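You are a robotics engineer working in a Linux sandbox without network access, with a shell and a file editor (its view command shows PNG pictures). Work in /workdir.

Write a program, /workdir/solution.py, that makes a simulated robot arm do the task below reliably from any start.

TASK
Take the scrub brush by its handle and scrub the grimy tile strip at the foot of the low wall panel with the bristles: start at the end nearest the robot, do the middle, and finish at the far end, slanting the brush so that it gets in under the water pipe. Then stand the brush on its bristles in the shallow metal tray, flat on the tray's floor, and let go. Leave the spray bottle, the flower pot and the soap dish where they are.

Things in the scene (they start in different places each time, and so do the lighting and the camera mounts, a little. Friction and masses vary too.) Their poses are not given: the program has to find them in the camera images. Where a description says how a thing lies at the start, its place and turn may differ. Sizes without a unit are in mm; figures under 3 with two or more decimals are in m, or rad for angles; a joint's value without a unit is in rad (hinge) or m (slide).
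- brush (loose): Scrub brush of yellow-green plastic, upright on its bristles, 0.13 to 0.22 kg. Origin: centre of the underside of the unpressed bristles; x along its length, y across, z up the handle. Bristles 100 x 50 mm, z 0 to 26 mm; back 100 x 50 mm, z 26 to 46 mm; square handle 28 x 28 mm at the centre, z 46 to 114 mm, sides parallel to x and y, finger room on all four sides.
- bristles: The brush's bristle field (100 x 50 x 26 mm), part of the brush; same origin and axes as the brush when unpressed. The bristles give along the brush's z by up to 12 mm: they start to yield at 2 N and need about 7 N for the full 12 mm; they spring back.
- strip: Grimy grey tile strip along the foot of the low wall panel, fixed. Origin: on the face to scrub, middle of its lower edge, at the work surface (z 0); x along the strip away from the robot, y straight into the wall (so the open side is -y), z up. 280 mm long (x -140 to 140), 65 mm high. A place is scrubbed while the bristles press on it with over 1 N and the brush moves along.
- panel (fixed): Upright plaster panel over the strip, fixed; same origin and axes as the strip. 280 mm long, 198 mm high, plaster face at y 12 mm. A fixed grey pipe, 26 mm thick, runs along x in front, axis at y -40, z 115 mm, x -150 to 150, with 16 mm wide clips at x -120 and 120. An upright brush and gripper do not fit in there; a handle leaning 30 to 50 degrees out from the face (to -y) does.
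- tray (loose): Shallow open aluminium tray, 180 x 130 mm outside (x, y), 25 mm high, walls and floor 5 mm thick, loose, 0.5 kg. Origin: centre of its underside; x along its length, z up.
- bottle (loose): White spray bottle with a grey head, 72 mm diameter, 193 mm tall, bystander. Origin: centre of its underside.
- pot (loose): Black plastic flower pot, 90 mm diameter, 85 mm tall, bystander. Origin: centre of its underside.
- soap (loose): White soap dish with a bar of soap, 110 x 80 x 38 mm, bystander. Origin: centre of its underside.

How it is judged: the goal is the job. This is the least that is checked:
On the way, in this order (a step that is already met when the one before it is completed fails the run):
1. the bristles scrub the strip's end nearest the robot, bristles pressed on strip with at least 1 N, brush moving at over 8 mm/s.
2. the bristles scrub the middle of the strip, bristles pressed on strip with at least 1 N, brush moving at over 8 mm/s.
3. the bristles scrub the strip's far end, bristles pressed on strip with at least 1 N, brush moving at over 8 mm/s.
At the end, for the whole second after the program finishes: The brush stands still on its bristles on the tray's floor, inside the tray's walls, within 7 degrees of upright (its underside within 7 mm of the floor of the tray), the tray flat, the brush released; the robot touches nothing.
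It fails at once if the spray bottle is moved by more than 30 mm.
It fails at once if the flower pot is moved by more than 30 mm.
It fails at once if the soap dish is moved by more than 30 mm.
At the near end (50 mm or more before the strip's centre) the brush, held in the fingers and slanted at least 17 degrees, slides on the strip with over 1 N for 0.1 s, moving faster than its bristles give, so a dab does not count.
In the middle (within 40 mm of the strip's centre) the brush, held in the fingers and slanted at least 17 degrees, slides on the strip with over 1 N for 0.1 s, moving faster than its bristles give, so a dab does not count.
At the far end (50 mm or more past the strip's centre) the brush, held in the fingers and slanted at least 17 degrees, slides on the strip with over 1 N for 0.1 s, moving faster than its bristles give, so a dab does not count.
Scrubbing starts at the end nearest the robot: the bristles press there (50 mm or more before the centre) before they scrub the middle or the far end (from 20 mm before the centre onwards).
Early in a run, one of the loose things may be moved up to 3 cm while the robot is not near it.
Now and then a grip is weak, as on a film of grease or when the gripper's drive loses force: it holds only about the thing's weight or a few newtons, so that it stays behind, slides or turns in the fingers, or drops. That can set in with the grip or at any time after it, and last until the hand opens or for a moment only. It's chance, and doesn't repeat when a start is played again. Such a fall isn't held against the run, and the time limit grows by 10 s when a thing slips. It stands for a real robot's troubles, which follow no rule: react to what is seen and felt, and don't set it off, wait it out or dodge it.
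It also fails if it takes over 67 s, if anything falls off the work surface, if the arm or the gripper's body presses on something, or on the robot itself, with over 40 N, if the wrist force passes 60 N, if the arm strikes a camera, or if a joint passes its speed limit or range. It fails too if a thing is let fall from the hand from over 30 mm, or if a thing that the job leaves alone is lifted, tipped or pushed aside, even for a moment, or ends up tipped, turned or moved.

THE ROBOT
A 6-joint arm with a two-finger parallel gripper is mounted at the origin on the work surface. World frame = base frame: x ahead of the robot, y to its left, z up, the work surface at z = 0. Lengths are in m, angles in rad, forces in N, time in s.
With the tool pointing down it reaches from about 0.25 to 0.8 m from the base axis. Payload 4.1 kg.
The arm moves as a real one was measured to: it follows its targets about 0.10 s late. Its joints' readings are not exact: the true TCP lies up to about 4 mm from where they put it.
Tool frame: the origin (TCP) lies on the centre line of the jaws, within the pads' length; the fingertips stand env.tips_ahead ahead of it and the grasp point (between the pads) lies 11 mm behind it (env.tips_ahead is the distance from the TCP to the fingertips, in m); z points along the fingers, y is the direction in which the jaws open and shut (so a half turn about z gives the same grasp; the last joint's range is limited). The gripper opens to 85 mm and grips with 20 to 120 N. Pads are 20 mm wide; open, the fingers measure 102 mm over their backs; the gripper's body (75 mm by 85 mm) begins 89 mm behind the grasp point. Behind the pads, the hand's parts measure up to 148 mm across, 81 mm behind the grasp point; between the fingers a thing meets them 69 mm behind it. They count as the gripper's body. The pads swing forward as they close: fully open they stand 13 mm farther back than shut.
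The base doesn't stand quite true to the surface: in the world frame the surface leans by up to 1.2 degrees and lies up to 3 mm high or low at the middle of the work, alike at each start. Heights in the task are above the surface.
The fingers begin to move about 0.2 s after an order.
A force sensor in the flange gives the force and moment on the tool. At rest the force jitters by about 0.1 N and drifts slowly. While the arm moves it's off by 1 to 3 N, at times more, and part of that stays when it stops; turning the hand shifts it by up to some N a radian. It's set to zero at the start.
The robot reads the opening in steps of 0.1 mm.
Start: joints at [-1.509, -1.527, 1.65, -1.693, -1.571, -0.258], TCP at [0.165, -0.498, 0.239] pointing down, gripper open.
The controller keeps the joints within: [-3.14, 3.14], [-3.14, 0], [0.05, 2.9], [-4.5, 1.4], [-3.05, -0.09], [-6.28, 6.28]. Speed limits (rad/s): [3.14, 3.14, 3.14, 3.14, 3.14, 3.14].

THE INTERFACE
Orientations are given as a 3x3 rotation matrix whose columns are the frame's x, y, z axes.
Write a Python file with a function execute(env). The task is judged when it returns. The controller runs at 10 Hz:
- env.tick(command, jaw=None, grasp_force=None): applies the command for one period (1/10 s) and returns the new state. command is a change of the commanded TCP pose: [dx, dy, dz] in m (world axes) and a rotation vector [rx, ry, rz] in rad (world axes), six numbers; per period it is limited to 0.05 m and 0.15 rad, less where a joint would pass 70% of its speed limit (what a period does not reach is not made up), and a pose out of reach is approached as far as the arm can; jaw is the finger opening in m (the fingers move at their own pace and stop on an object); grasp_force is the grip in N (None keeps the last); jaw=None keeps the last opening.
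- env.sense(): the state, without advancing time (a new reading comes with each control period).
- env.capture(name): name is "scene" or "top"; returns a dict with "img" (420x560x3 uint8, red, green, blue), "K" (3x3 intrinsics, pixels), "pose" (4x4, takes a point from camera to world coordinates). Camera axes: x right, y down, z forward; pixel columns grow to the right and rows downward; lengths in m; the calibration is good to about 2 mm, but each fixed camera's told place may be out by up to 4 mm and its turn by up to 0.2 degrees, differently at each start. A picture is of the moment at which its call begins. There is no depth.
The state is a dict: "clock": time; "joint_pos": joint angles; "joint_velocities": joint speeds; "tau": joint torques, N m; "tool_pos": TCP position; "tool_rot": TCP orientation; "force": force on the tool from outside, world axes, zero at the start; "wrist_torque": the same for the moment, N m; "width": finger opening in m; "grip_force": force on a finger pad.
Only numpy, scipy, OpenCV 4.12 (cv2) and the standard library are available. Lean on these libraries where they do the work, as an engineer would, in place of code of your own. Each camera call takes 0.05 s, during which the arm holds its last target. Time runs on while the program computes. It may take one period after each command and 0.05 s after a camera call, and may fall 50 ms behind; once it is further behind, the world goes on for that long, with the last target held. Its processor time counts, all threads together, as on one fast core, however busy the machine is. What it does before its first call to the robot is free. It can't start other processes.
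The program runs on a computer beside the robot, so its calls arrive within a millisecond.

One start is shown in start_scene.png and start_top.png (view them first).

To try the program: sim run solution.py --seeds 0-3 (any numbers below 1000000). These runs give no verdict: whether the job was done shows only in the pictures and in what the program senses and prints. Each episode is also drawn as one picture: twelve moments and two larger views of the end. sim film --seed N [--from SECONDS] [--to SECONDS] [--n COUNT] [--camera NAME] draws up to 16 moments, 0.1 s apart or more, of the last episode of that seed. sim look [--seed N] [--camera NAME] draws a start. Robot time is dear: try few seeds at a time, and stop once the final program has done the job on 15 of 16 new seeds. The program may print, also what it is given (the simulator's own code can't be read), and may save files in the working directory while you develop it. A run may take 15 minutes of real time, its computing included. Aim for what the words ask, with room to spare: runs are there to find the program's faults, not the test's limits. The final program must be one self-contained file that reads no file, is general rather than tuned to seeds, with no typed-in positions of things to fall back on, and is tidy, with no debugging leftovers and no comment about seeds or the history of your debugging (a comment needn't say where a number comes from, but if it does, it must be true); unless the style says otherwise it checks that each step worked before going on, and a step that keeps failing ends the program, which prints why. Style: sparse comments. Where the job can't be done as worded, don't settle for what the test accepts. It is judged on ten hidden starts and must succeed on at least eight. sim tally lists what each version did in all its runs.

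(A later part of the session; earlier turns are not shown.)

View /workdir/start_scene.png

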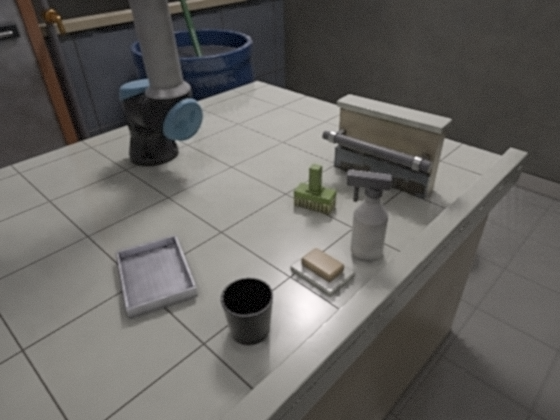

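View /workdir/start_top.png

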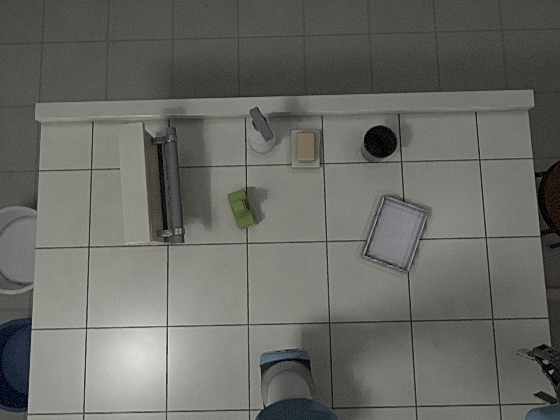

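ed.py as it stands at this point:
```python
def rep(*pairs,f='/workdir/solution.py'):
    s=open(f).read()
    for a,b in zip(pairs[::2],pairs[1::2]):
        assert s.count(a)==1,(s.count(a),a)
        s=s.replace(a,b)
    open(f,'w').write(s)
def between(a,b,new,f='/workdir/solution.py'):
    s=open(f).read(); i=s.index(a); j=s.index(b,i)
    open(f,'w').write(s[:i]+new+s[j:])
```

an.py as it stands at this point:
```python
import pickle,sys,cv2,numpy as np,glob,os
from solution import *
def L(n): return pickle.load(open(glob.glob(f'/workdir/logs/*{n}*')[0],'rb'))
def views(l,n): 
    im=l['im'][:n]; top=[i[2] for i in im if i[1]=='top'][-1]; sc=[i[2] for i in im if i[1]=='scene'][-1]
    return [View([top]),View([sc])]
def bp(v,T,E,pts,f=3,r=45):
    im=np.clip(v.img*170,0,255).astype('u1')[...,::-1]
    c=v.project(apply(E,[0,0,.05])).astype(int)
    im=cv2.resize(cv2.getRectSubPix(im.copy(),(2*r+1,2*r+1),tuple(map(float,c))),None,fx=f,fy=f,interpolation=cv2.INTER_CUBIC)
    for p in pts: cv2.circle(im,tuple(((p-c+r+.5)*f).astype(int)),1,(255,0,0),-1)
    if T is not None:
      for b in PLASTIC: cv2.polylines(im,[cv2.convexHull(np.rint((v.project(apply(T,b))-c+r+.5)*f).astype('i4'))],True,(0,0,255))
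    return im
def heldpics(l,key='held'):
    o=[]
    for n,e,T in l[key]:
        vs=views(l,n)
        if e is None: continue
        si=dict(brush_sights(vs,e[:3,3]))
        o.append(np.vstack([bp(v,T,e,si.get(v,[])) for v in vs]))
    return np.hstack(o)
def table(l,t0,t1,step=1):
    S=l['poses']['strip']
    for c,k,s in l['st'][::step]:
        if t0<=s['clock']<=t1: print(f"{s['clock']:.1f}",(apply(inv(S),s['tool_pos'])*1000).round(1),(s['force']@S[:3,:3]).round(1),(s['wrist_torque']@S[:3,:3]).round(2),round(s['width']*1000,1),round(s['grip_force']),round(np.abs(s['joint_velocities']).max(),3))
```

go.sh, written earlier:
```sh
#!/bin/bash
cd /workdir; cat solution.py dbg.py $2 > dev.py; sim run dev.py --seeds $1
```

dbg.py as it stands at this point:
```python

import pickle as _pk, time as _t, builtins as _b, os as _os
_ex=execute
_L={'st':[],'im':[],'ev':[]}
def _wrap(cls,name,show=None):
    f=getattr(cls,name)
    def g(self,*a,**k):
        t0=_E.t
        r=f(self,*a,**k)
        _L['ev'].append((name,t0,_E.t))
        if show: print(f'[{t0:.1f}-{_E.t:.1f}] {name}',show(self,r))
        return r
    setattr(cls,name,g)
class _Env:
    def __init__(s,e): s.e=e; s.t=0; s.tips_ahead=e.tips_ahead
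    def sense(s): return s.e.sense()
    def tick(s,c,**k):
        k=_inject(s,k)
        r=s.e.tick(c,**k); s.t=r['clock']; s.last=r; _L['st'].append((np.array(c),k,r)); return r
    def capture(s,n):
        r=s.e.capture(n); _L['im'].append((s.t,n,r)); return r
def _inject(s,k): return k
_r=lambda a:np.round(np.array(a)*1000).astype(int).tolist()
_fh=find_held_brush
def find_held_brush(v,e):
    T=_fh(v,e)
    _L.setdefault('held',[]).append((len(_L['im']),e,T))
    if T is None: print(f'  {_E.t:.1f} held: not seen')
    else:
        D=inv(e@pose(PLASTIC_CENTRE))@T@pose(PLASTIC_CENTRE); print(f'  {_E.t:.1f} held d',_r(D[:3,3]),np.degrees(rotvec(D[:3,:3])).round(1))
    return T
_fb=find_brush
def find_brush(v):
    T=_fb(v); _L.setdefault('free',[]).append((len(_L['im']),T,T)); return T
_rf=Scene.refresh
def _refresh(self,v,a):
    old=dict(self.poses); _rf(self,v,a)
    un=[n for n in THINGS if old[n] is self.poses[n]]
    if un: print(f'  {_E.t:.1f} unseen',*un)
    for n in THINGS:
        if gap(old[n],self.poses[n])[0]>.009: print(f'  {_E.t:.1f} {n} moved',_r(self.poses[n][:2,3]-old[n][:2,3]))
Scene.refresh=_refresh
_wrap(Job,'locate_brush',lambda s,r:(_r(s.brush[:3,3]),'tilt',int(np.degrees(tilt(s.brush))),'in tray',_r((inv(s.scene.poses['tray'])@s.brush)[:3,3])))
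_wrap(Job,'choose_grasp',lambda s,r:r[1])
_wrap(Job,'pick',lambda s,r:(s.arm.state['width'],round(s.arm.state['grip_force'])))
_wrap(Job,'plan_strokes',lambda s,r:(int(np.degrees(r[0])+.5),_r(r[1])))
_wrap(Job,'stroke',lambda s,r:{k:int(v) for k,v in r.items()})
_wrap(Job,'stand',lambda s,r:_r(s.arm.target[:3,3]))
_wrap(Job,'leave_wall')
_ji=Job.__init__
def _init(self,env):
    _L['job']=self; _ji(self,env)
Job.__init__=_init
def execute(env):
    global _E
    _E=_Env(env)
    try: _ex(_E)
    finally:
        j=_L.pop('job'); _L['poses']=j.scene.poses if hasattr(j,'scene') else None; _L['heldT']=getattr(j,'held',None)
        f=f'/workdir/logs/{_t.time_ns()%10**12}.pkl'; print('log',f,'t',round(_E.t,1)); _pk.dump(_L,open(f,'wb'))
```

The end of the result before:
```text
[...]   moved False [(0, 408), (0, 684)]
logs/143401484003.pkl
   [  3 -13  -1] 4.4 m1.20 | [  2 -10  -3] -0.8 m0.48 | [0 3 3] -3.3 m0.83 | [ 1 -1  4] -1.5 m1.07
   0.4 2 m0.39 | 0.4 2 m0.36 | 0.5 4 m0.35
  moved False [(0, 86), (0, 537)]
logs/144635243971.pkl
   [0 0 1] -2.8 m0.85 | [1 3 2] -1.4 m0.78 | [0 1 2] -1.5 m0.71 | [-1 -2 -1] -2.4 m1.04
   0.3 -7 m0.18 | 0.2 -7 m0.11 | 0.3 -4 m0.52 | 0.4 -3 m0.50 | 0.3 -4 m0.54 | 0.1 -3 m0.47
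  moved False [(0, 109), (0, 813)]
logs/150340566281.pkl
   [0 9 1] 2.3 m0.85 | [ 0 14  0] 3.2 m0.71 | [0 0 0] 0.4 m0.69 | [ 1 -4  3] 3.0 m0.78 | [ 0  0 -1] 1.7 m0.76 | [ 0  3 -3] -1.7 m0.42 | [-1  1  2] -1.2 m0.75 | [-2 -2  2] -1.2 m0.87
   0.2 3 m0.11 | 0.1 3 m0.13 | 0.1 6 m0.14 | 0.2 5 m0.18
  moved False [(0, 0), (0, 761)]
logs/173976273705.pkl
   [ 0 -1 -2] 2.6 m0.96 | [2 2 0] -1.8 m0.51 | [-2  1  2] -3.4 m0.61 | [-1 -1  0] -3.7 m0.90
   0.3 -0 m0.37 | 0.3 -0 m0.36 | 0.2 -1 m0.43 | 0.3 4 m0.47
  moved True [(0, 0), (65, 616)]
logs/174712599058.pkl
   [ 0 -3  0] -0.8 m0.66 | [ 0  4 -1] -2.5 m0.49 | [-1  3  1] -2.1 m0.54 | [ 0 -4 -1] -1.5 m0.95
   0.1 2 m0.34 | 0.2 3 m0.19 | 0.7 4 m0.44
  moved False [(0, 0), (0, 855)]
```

```bash
cd /workdir; python3 - <<'E'
from ed import *
rep("    if un: print(f'  {_E.t:.1f} unseen',*un)\n","",f='dbg.py')
E
./go.sh 9-14 | grep -v drawn;  ./go.sh 19-22 | grep -v drawn
```

```text
seed 9: ran (31.84 s, 1.34 s of it while the program computed)
  peaks (forces smoothed over 0.04 s; joint_speed as a share of its limit): {'wrist_N': 7.61, 'joint_speed': 0.41}
  printed:
    [0.0-2.8] locate_brush ([516, 86, 5], 'tilt', 0, 'in tray', [-67, 281, 3])
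    [2.8-2.8] choose_grasp True
      7.1 held d [1, -3, 2] [ 3.7 -0.6 -0.2]
    [2.8-7.1] pick (0.025619, 80)
      9.3 held d [4, 7, -1] [-1.9  0.2 -0.1]
    [9.3-9.3] plan_strokes (39, 68)
    [9.3-20.0] stroke {'near end': 23, 'middle': 33, 'far end': 7}
      22.1 held d [0, -1, -1] [-0.7  0.2 -0.2]
      23.5 held d [1, -7, 4] [ 6.5 -0.3 -0.2]
      25.5 held d [-3, -5, 0] [ 2.6 -0.2  0. ]
    [23.5-28.5] stand [468, -204, 77]
      30.2 tray moved [12, 0]
    [28.5-30.2] locate_brush ([471, -203, 7], 'tilt', 0, 'in tray', [-13, -9, 12])
    Done: the brush stands in the tray.
    log /workdir/logs/473378947879.pkl t 30.2
seed 10: ran (31.07 s, 1.27 s of it while the program computed)
  peaks (forces smoothed over 0.04 s; joint_speed as a share of its limit): {'wrist_N': 7.56, 'joint_speed': 0.33}
  printed:
    [0.0-2.3] locate_brush ([432, -126, 1], 'tilt', 0, 'in tray', [16, 171, 6])
    [2.3-2.3] choose_grasp True
      6.3 held d [0, 1, -2] [-1.  -0.  -0.1]
    [2.3-6.3] pick (0.025893, 80)
      9.1 tray moved [-17, 10]
      9.1 held d [-1, 1, -4] [-0.8 -0.1 -0.1]
    [9.1-9.1] plan_strokes (45, 108)
    [9.1-20.0] stroke {'near end': 23, 'middle': 28, 'far end': 23}
      21.3 held d [1, 3, 2] [-1.1  0.3 -0. ]
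      22.8 bottle moved [3, -9]
      22.8 held d [1, 0, 3] [-4.1 -0.  -0. ]
      24.7 held d [0, 2, 1] [-4.7 -0.  -0. ]
    [22.8-27.9] stand [377, -284, 72]
    [27.9-29.6] locate_brush ([375, -283, 3], 'tilt', 0, 'in tray', [-1, -1, 8])
    Done: the brush stands in the tray.
    log /workdir/logs/474233906231.pkl t 29.6
seed 11: ran (41.52 s, 2.02 s of it while the program computed)
  peaks (forces smoothed over 0.04 s; joint_speed as a share of its limit): {'wrist_N': 7.6, 'joint_speed': 0.39}
  printed:
    [0.0-2.8] locate_brush ([523, 63, -3], 'tilt', 0, 'in tray', [-67, 311, 0])
    [2.8-2.8] choose_grasp True
      7.4 held d [1, -7, 6] [-3.  -0.2 -0. ]
    [2.8-7.4] pick (0.026167, 80)
    Setback: the grip has gone weak
      7.7 held d [2, -8, -17] [-4.1 -0.2 -0.1]
      8.4 held d [-2, 2, -23] [ 0.3 -0.2 -0.2]
    Setback: the brush slipped out of the fingers
    [8.9-11.5] locate_brush ([522, 63, -4], 'tilt', 0, 'in tray', [-68, 311, 0])
    [11.5-11.5] choose_grasp True
      15.8 held d [1, -8, 7] [-3.6 -0.2 -0. ]
    [11.5-15.8] pick (0.026304, 79)
      18.2 held d [-3, -1, 2] [-2.6  0.1 -0. ]
    [18.2-18.2] plan_strokes (39, 68)
    [18.2-28.8] stroke {'near end': 23, 'middle': 33, 'far end': 7}
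      30.8 held d [0, 1, -1] [-2.   0.4  0.1]
      32.2 held d [-1, -1, 1] [ 1.7  0.2 -0. ]
      34.5 held d [0, 0, 2] [-3.  -0.3 -0.2]
    [32.2-37.7] stand [593, -247, 66]
    [37.7-40.0] locate_brush ([589, -249, 0], 'tilt', 0, 'in tray', [-1, -1, 4])
    Done: the brush stands in the tray.
    log /workdir/logs/519194769190.pkl t 40.0
seed 12: ran (34.13 s, 1.43 s of it while the program computed)
  peaks (forces smoothed over 0.04 s; joint_speed as a share of its limit): {'wrist_N': 7.65, 'joint_speed': 0.42}
  printed:
    [0.0-2.6] locate_brush ([577, -5, -6], 'tilt', 0, 'in tray', [-29, 302, 0])
    [2.6-2.6] choose_grasp True
      7.3 held d [0, -1, 1] [-0.4 -0.2  0. ]
    [2.6-7.3] pick (0.026441, 72)
      9.9 held d [1, -5, -4] [-4.7 -0.1 -0. ]
    [9.9-9.9] plan_strokes (45, 108)
    [9.9-21.1] stroke {'near end': 23, 'middle': 28, 'far end': 23}
      23.0 held d [0, 1, 2] [-6.   0.4  0.1]
      24.5 held d [0, 1, 4] [ 1.5 -0.1 -0.1]
      27.2 held d [-1, 0, 4] [-2.6 -0.7 -0.2]
    [24.5-30.5] stand [615, -301, 68]
    [30.5-32.6] locate_brush ([616, -306, -2], 'tilt', 0, 'in tray', [-3, -3, 0])
    Done: the brush stands in the tray.
    log /workdir/logs/476246136262.pkl t 32.6
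seed 13: ran (33.18 s, 1.48 s of it while the program computed)
  peaks (forces smoothed over 0.04 s; joint_speed as a share of its limit): {'wrist_N': 7.55, 'joint_speed': 0.48}
  printed:
    [0.0-2.4] locate_brush ([445, -66, 0], 'tilt', 0, 'in tray', [18, 255, 4])
    [2.4-2.4] choose_grasp True
      4.0 tray moved [15, -18]
      7.0 held d [0, -2, -2] [ 0.6 -0.3 -0.2]
    [2.4-7.0] pick (0.025893, 80)
      9.4 held d [4, 1, -6] [-1.5  0.3  0.1]
    [9.4-9.4] plan_strokes (45, 100)
    [9.4-20.7] stroke {'near end': 23, 'middle': 28, 'far end': 22}
      22.6 held: not seen
      24.3 held d [0, -4, 7] [-1.  -0.2 -0.1]
      26.5 held d [-1, -3, 10] [-3.3 -0.3 -0.5]
    [24.3-29.8] stand [502, -339, 71]
    [29.8-31.7] locate_brush ([507, -342, 6], 'tilt', 0, 'in tray', [2, -7, 6])
    Done: the brush stands in the tray.
    log /workdir/logs/506826979915.pkl t 31.7
seed 14: ran (31.72 s, 0.92 s of it while the program computed)
  peaks (forces smoothed over 0.04 s; joint_speed as a share of its limit): {'wrist_N': 7.48, 'joint_speed': 0.37}
  printed:
    [0.0-2.4] locate_brush ([439, -36, 3], 'tilt', 0, 'in tray', [-80, 152, 7])
    [2.4-2.4] choose_grasp True
      6.4 held d [0, -2, 1] [ 1.5 -0.2 -0.1]
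    [2.4-6.4] pick (0.026578, 49)
      8.8 held d [1, 3, -1] [-6.1  0.2  0.1]
    [8.8-8.8] plan_strokes (45, 108)
    [8.8-19.5] stroke {'near end': 23, 'middle': 28, 'far end': 23}
      22.1 held d [0, 0, -1] [-0.9  0.4 -0.1]
      23.7 tray moved [-15, 5]
      23.7 held d [1, -8, 2] [ 8.6 -0.2 -0.2]
      25.6 held d [0, -5, 1] [2.2 0.  0.1]
    [23.7-28.4] stand [445, -207, 79]
    [28.4-30.1] locate_brush ([445, -206, 6], 'tilt', 0, 'in tray', [-1, -9, 10])
    Done: the brush stands in the tray.
    log /workdir/logs/504708891726.pkl t 30.1
6 run
seed 19: ran (31.52 s, 1.82 s of it while the program computed)
  peaks (forces smoothed over 0.04 s; joint_speed as a share of its limit): {'wrist_N': 8.22, 'joint_speed': 0.39}
  printed:
      3.0 tray moved [-31, 3]
    [0.0-3.0] locate_brush ([510, 145, 5], 'tilt', 0, 'in tray', [17, 423, 5])
    [3.0-3.0] choose_grasp True
      7.5 held d [0, -2, 0] [ 1.9 -0.1 -0. ]
    [3.0-7.5] pick (0.025619, 80)
      9.2 held d [2, 1, -4] [-3.1  0.   0.1]
    [9.2-9.2] plan_strokes (45, 108)
    [9.2-20.1] stroke {'near end': 23, 'middle': 28, 'far end': 23}
      21.4 held d [-1, 2, -1] [-1.6  0.3 -0.1]
      23.1 held d [1, -4, 4] [ 3.3 -0.2 -0.1]
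      25.1 held d [-1, -2, 3] [ 0.2 -0.3 -0.1]
    [23.1-28.2] stand [482, -282, 75]
    [28.2-30.0] locate_brush ([484, -282, 5], 'tilt', 0, 'in tray', [6, -4, 5])
    Done: the brush stands in the tray.
    log /workdir/logs/558210802113.pkl t 30.0
seed 20: ran (37.23 s, 2.03 s of it while the program computed)
  peaks (forces smoothed over 0.04 s; joint_speed as a share of its limit): {'wrist_N': 7.54, 'joint_speed': 0.36}
  printed:
    [0.0-2.7] locate_brush ([510, -6, -1], 'tilt', 0, 'in tray', [-128, 330, 1])
    [2.7-2.7] choose_grasp True
    Setback: the brush has been moved
    [4.2-6.2] locate_brush ([491, -15, -1], 'tilt', 0, 'in tray', [-145, 318, 1])
    [6.2-6.2] choose_grasp True
      10.6 held d [0, 4, -4] [ 1.3 -0.4 -0.2]
    [6.2-10.6] pick (0.026029999999999998, 80)
      13.6 held d [2, 2, -1] [-2.1 -0.5  0.3]
    [13.6-13.6] plan_strokes (45, 108)
    [13.6-24.6] stroke {'near end': 23, 'middle': 28, 'far end': 23}
      25.9 held d [0, 4, 5] [-2.3  0.3  0.2]
      27.6 held d [1, -2, 2] [-2.2 -0.1 -0.1]
      30.0 held d [2, 1, 5] [-3.9  0.  -0.1]
    [27.6-33.2] stand [578, -355, 68]
    [33.2-35.6] locate_brush ([582, -355, 6], 'tilt', 0, 'in tray', [3, -1, 7])
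    Done: the brush stands in the tray.
    log /workdir/logs/564363039181.pkl t 35.6
seed 21: ran (30.75 s, 1.35 s of it while the program computed)
  peaks (forces smoothed over 0.04 s; joint_speed as a share of its limit): {'wrist_N': 7.56, 'joint_speed': 0.36}
  printed:
    [0.0-2.8] locate_brush ([580, 57, 5], 'tilt', 0, 'in tray', [102, 278, 8])
    [2.8-2.8] choose_grasp True
      7.2 held d [1, -2, -2] [-0.4  0.1 -0.3]
    [2.8-7.2] pick (0.025619, 80)
      9.3 held d [4, 1, -7] [-5.4  0.1 -0.2]
    [9.3-9.3] plan_strokes (45, 20)
    [9.3-18.8] stroke {'near end': 23, 'middle': 41, 'far end': 0}
      20.6 held d [1, 0, 0] [ 5.3  0.4 -0.2]
    A bystander is in the way: scrubbed only to 70 mm past the centre
      22.2 tray moved [20, 10]
      22.2 held d [2, -5, 5] [ 7.3 -0.  -0.1]
      24.3 held d [1, -6, 6] [ 3.5 -0.4 -0.2]
    [22.2-27.4] stand [535, -227, 80]
    [27.4-29.2] locate_brush ([541, -226, 7], 'tilt', 0, 'in tray', [2, 1, 8])
    Done: the brush stands in the tray.
    log /workdir/logs/557404681389.pkl t 29.2
seed 22: ran (43.68 s, 2.08 s of it while the program computed)
  peaks (forces smoothed over 0.04 s; joint_speed as a share of its limit): {'wrist_N': 7.92, 'joint_speed': 0.39}
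  printed:
    [0.0-2.9] locate_brush ([506, 97, 3], 'tilt', 0, 'in tray', [-58, 455, 5])
    [2.9-2.9] choose_grasp True
    Setback: the brush has been moved
    [4.3-6.1] locate_brush ([496, 109, 3], 'tilt', 0, 'in tray', [-71, 464, 5])
    [6.1-6.1] choose_grasp True
    Setback: the grip has gone weak
      10.1 held d [1, -2, -6] [ 7.2 -0.3 -0.3]
      10.8 held d [1, -2, -20] [ 6.3 -0.3 -0.2]
      11.6 held d [0, 5, -20] [ 3.6  0.1 -0.2]
    Setback: the brush slipped out of the fingers
    [12.2-14.8] locate_brush ([492, 115, 4], 'tilt', 0, 'in tray', [-70, 468, 8])
    [14.8-14.8] choose_grasp True
      19.0 held d [1, -3, 0] [ 5.3 -0.4 -0.2]
    [14.8-19.0] pick (0.025619, 81)
      21.5 held d [0, 2, -4] [-1.7 -0.1  0.3]
    [21.5-21.5] plan_strokes (45, 108)
    [21.5-32.5] stroke {'near end': 23, 'middle': 28, 'far end': 23}
      33.8 held d [0, 1, 2] [-1.7  0.4  0. ]
      35.3 held d [0, -2, 2] [-0.6  0.  -0.1]
      37.2 held d [-1, -4, 2] [ 5.8 -0.2 -0.3]
    [35.3-40.4] stand [397, -351, 74]
    [40.4-42.2] locate_brush ([395, -350, 3], 'tilt', 0, 'in tray', [-9, -3, 3])
    Done: the brush stands in the tray.
    log /workdir/logs/615141429631.pkl t 42.2
4 run
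```

```bash
cd /workdir; python3 -c "
from an import *
table(L(519194769190),6,9.2); print(); table(L(615141429631),9,12.4); print(); table(L(504708891726),5,9,2)
for n in (473378947879,519194769190,557404681389,506826979915):
  l=L(n); S=l['poses']['strip']; print({k:((inv(S)@T)[:2,3]*1000).round().tolist()+[round(np.degrees(heading(inv(S)@T)))] for k,T in l['poses'].items()})
"; sim film --seed 9 --from 16.5 --to 21 --n 4 --camera top; sim film --seed 9 --from 16.5 --to 21 --n 4 --camera scene;  sim film --seed 21 --from 15 --to 19 --n 4 --camera scene; ls pics | tail -30
```

```text
6.1 [ -12.5 -190.9   65.7] [-0.6 -0.3  0.3] [-0.02 -0.01 -0.01] 72.1 0 0.003
6.2 [ -12.5 -190.9   65.7] [-0.8 -0.   0.1] [ 0.    0.01 -0.  ] 57.0 0 0.002
6.3 [ -12.5 -190.9   65.7] [-0.4 -0.4  0.5] [-0.01 -0.   -0.01] 42.1 0 0.002
6.4 [ -12.5 -190.9   65.7] [-3.4 -0.7 -0.5] [ 0.01  0.21 -0.01] 27.3 30 0.054
6.5 [ -12.5 -190.9   65.7] [-0.5 -0.3  1.3] [-0.02  0.06 -0.  ] 26.2 80 0.002
6.6 [ -12.5 -190.9   65.7] [-0.3 -0.4  1.4] [-0.01  0.08  0.02] 26.2 80 0.001
6.7 [ -12.5 -190.9   66.1] [-0.3 -0.1  0.6] [-0.02  0.04 -0.01] 26.2 80 0.026
6.8 [ -12.8 -190.9   68. ] [-0.5  0.3 -2.1] [-0.01  0.03  0.01] 26.2 80 0.092
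6.9 [ -12.8 -190.9   72.5] [-0.7  0.7 -1.8] [-0.01 -0.01 -0.02] 26.2 80 0.148
7.0 [ -12.9 -190.9   78.5] [ 0.1 -0.2 -1.4] [-0.02  0.01 -0.03] 26.2 80 0.164
7.1 [ -12.9 -190.9   84.3] [-0.8  0.3 -1.4] [ 0.   -0.01  0.  ] 26.2 80 0.137
7.2 [ -12.9 -190.9   88.5] [-1.5 -0.2 -0.9] [-0.    0.01 -0.02] 26.2 80 0.075
7.3 [ -13.  -190.9   90.3] [-0.8  0.3 -1.4] [-0.01 -0.   -0.  ] 26.2 80 0.023
7.4 [ -13.  -190.9   90.5] [-0.7  0.2 -1.9] [-0.02  0.    0.01] 26.2 80 0.005
7.7 [ -13.  -190.8   90.7] [-0.8  0.2  0.7] [-0.01  0.16 -0.02] 27.7 6 0.086
8.0 [ -13.2 -190.9   91.7] [-0.7  0.1 -1.3] [-0.04 -0.   -0.01] 27.5 10 0.08
8.1 [ -13.4 -190.6   97.1] [-0.8 -0.3 -1.5] [-0.05  0.   -0.01] 27.4 10 0.195
8.2 [ -13.4 -190.2  105.1] [-0.5  0.1 -0.6] [-0.03  0.06 -0.01] 27.4 10 0.16
8.3 [ -13.4 -189.9  109.7] [ 0.  -0.9  0.2] [-0.02  0.01  0.01] 27.3 10 0.049
8.4 [ -13.6 -189.8  110.5] [-0.5 -0.3 -0.5] [ 0.   -0.04  0.  ] 27.3 10 0.01
8.7 [ -13.7 -190.   111.8] [-0.6 -0.2 -1.5] [ 0.01 -0.03 -0.  ] 27.3 10 0.1
8.8 [ -13.1 -190.6  118. ] [-0.9  0.1 -1.1] [-0.01  0.09  0.01] 27.0 10 0.24
8.9 [ -12.  -191.4  127.3] [ 0.4 -0.7  1.1] [-0.03  0.   -0.01] 6.6 0 0.194
9.0 [ -11.6 -191.9  134. ] [-1.1 -0.4 -0.4] [-0.03 -0.   -0.03] 0.0 0 0.178
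9.1 [ -11.9 -192.   143. ] [-1.1 -0.5 -1.3] [ 0.01  0.03 -0.  ] 0.0 0 0.36
9.2 [ -12.  -192.   159.8] [-0.6 -1.  -0. ] [-0.01 -0.   -0.  ] 0.0 0 0.51

9.1 [  22.  -176.6   70.1] [ 0.  -0.5  0.7] [-0.01  0.01 -0.01] 85.4 0 0.002
9.2 [  22.  -176.6   70.1] [-0.4 -0.2  0.7] [-0.02 -0.   -0.01] 85.4 0 0.002
9.3 [  22.  -176.6   70.1] [ 0.  -0.2  0.2] [-0.03 -0.01 -0.02] 72.1 0 0.002
9.4 [  22.  -176.6   70.1] [-0.3 -0.4  0.6] [-0.02 -0.01 -0.01] 57.0 0 0.002
9.5 [  22.  -176.6   70.1] [-0.1 -0.1  0.4] [-0.02 -0.01 -0.01] 42.1 0 0.003
9.6 [  22.  -176.6   70.1] [2.3 0.6 1. ] [ 0.29 -0.67 -0.  ] 27.1 25 0.009
9.7 [  22.1 -176.6   70.1] [-0.5  0.   1.4] [-0.02  0.08 -0.02] 25.8 80 0.003
9.8 [  22.  -176.6   70.1] [-0.5 -0.5  1.2] [-0.11  0.14 -0.01] 25.8 80 0.003
9.9 [  22.  -176.6   70.5] [-0.1 -0.5  0.2] [-0.15  0.12  0.  ] 27.3 26 0.034
10.0 [  21.8 -176.5   72.4] [ 1.  -0.8 -1.8] [0.05 0.01 0.01] 27.4 20 0.096
10.1 [  21.7 -176.5   76.9] [ 1.6  0.1 -1.7] [-0.    0.05 -0.03] 27.4 18 0.151
10.4 [  21.6 -176.5   83. ] [ 0.  -0.4 -2. ] [ 0.01  0.03 -0.02] 27.1 20 0.044
10.5 [  21.6 -176.6   85.4] [ 0.2 -0.4 -2.2] [-0.01 -0.01 -0.02] 27.1 20 0.106
10.6 [  21.6 -176.7   89.1] [-0.1 -0.3 -1.8] [-0.    0.04 -0.01] 27.0 20 0.084
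10.7 [  21.6 -176.7   91.2] [ 0.4 -0.3 -1.2] [-0.03  0.02  0.02] 27.0 20 0.026
10.8 [  21.6 -176.7   91.6] [ 0.5 -0.4 -1.4] [-0.03  0.01 -0.02] 27.0 20 0.002
11.1 [  21.4 -176.6   92.3] [ 1.2 -0.4 -1.9] [-0.06 -0.    0.  ] 27.0 20 0.087
11.2 [  20.7 -175.9   95.6] [ 0.8 -0.9 -1.9] [-0.05  0.   -0.01] 26.9 20 0.252
11.3 [  19.4 -174.3  101.9] [-0.5 -0.6 -1.2] [ 0.06  0.07 -0.01] 26.7 20 0.322
11.4 [  18.3 -172.7  107.9] [ 0.7 -0.2 -2.1] [0.18 0.11 0.  ] 26.4 20 0.207
11.5 [  17.7 -171.9  110.8] [ 0.6 -0.7 -1.8] [ 0.21  0.13 -0.02] 26.3 20 0.062
11.6 [  17.6 -171.8  111.3] [ 0.6 -1.  -1.2] [ 0.18  0.1  -0.03] 26.3 20 0.011
12.0 [  17.6 -172.2  112.4] [ 0.  -0.9 -1.6] [ 0.22  0.14 -0.03] 26.3 20 0.09
12.1 [  18.2 -173.3  117.8] [-0.3 -0.1 -2.1] [ 0.23  0.13 -0.05] 25.3 20 0.215
12.2 [  19.4 -175.1  125.9] [ 0.7 -0.   0.2] [ 0.12  0.1  -0.02] 3.0 0 0.171
12.3 [  19.7 -175.9  131.9] [ 0.7 -1.  -0.8] [0.12 0.1  0.  ] 0.0 0 0.175
12.4 [  19.  -175.3  140.7] [ 0.8 -1.4 -1.5] [ 0.12  0.11 -0.02] 0.0 0 0.374

5.1 [-203.7 -296.9   64.2] [-0.1  0.4 -0.4] [-0.01 -0.01 -0.01] 72.1 0 0.001
5.3 [-203.7 -296.9   64.2] [-0.3  0.3  0.1] [-0.01  0.    0.  ] 42.1 0 0.002
5.5 [-203.6 -296.9   64.3] [-0.2  0.1  1.1] [0.01 0.13 0.  ] 25.8 80 0.001
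5.7 [-203.7 -296.9   64.6] [-0.3  0.1  0.6] [-0.03  0.28  0.  ] 25.8 79 0.034
5.9 [-203.9 -296.8   71.1] [-0.2  1.  -2.4] [-0.01  0.01 -0.01] 26.6 49 0.166
6.1 [-203.9 -296.9   82.9] [ 0.1  0.1 -1.3] [-0.03  0.03 -0.01] 26.6 49 0.156
6.3 [-204.  -296.9   88.8] [-0.2  0.7 -1.6] [-0.03  0.02 -0.  ] 26.6 49 0.024
6.6 [-204.1 -296.8   89.1] [ 0.   0.5 -1.6] [0.02 0.03 0.02] 26.6 49 0.075
6.8 [-204.1 -296.6   89. ] [ 0.1  0.8 -2. ] [-0.09  0.02  0.01] 26.6 49 0.429
7.0 [-204.3 -296.6   88.7] [-0.6  1.1 -1.9] [-0.41  0.01  0.01] 26.6 49 0.647
7.2 [-204.3 -296.7   88.6] [ 0.7 -0.3 -1.3] [-0.82 -0.04  0.02] 26.6 49 0.793
7.4 [-204.3 -296.8   88.8] [ 0.   1.1 -1.4] [-1.25 -0.01 -0.01] 25.5 85 0.717
7.6 [-204.1 -297.    88.9] [-0.1  1.2 -1.9] [-1.51 -0.01  0.  ] 25.5 85 0.411
7.8 [-203.3 -295.8   88.9] [-0.7  0.5 -1.6] [-1.63  0.02  0.02] 25.5 85 0.071
8.0 [-190.7 -272.9   87.8] [ 0.2  0.4 -1.4] [-1.66  0.05  0.06] 25.5 85 0.432
8.2 [-162.4 -220.4   85.2] [ 0.4  2.2 -2.2] [-1.59  0.    0.01] 25.5 85 0.661
8.4 [-131.4 -161.4   82.4] [ 0.3  1.1 -1.1] [-1.47 -0.06 -0.03] 25.5 85 0.607
8.6 [-111.9 -123.5   80.7] [ 0.5  1.3 -2.8] [-1.43 -0.07 -0.05] 25.5 85 0.233
8.8 [-108.2 -116.5   80.3] [ 0.1  0.7 -1.5] [-1.53 -0.01  0.  ] 25.5 85 0.01
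{'strip': [-0.0, 0.0, 0], 'tray': [-100.0, -474.0, -25], 'soap': [98.0, -538.0, 13], 'pot': [150.0, -368.0, -5], 'bottle': [135.0, -231.0, 13], 'brush': [-115.0, -477.0, -25]}
{'strip': [0.0, 0.0, 0], 'tray': [98.0, -490.0, 8], 'soap': [176.0, -299.0, -1], 'pot': [160.0, -623.0, 8], 'bottle': [180.0, -161.0, 26], 'brush': [97.0, -490.0, 8]}
{'strip': [-0.0, 0.0, 0], 'tray': [-20.0, -424.0, 14], 'soap': [133.0, -300.0, -12], 'pot': [112.0, -105.0, 6], 'bottle': [181.0, -424.0, 15], 'brush': [-18.0, -422.0, -166]}
{'strip': [0.0, 0.0, 0], 'tray': [-48.0, -698.0, 18], 'soap': [128.0, -543.0, 22], 'pot': [150.0, -412.0, 4], 'bottle': [153.0, -287.0, -5], 'brush': [-44.0, -704.0, 18]}
picture: /workdir/pics/part_1_9.png
picture: /workdir/pics/part_2_9.png
picture: /workdir/pics/part_3_21.png
film_37_3.png
film_37_4.png
film_37_5.png
film_37_6.png
film_43_10.png
film_43_11.png
film_43_12.png
film_43_13.png
film_43_14.png
film_43_9.png
film_47_19.png
film_47_20.png
film_47_21.png
film_47_22.png
look_1.png
look_10.png
look_11.png
look_12.png
look_2.png
look_3.png
look_4.png
look_5.png
look_6.png
look_7.png
look_8.png
look_9.png
part_0_4.png
part_1_9.png
part_2_9.png
part_3_21.png
```

View /workdir/pics/part_2_9.png

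View /workdir/pics/part_3_21.png

View /workdir/pics/part_1_9.png

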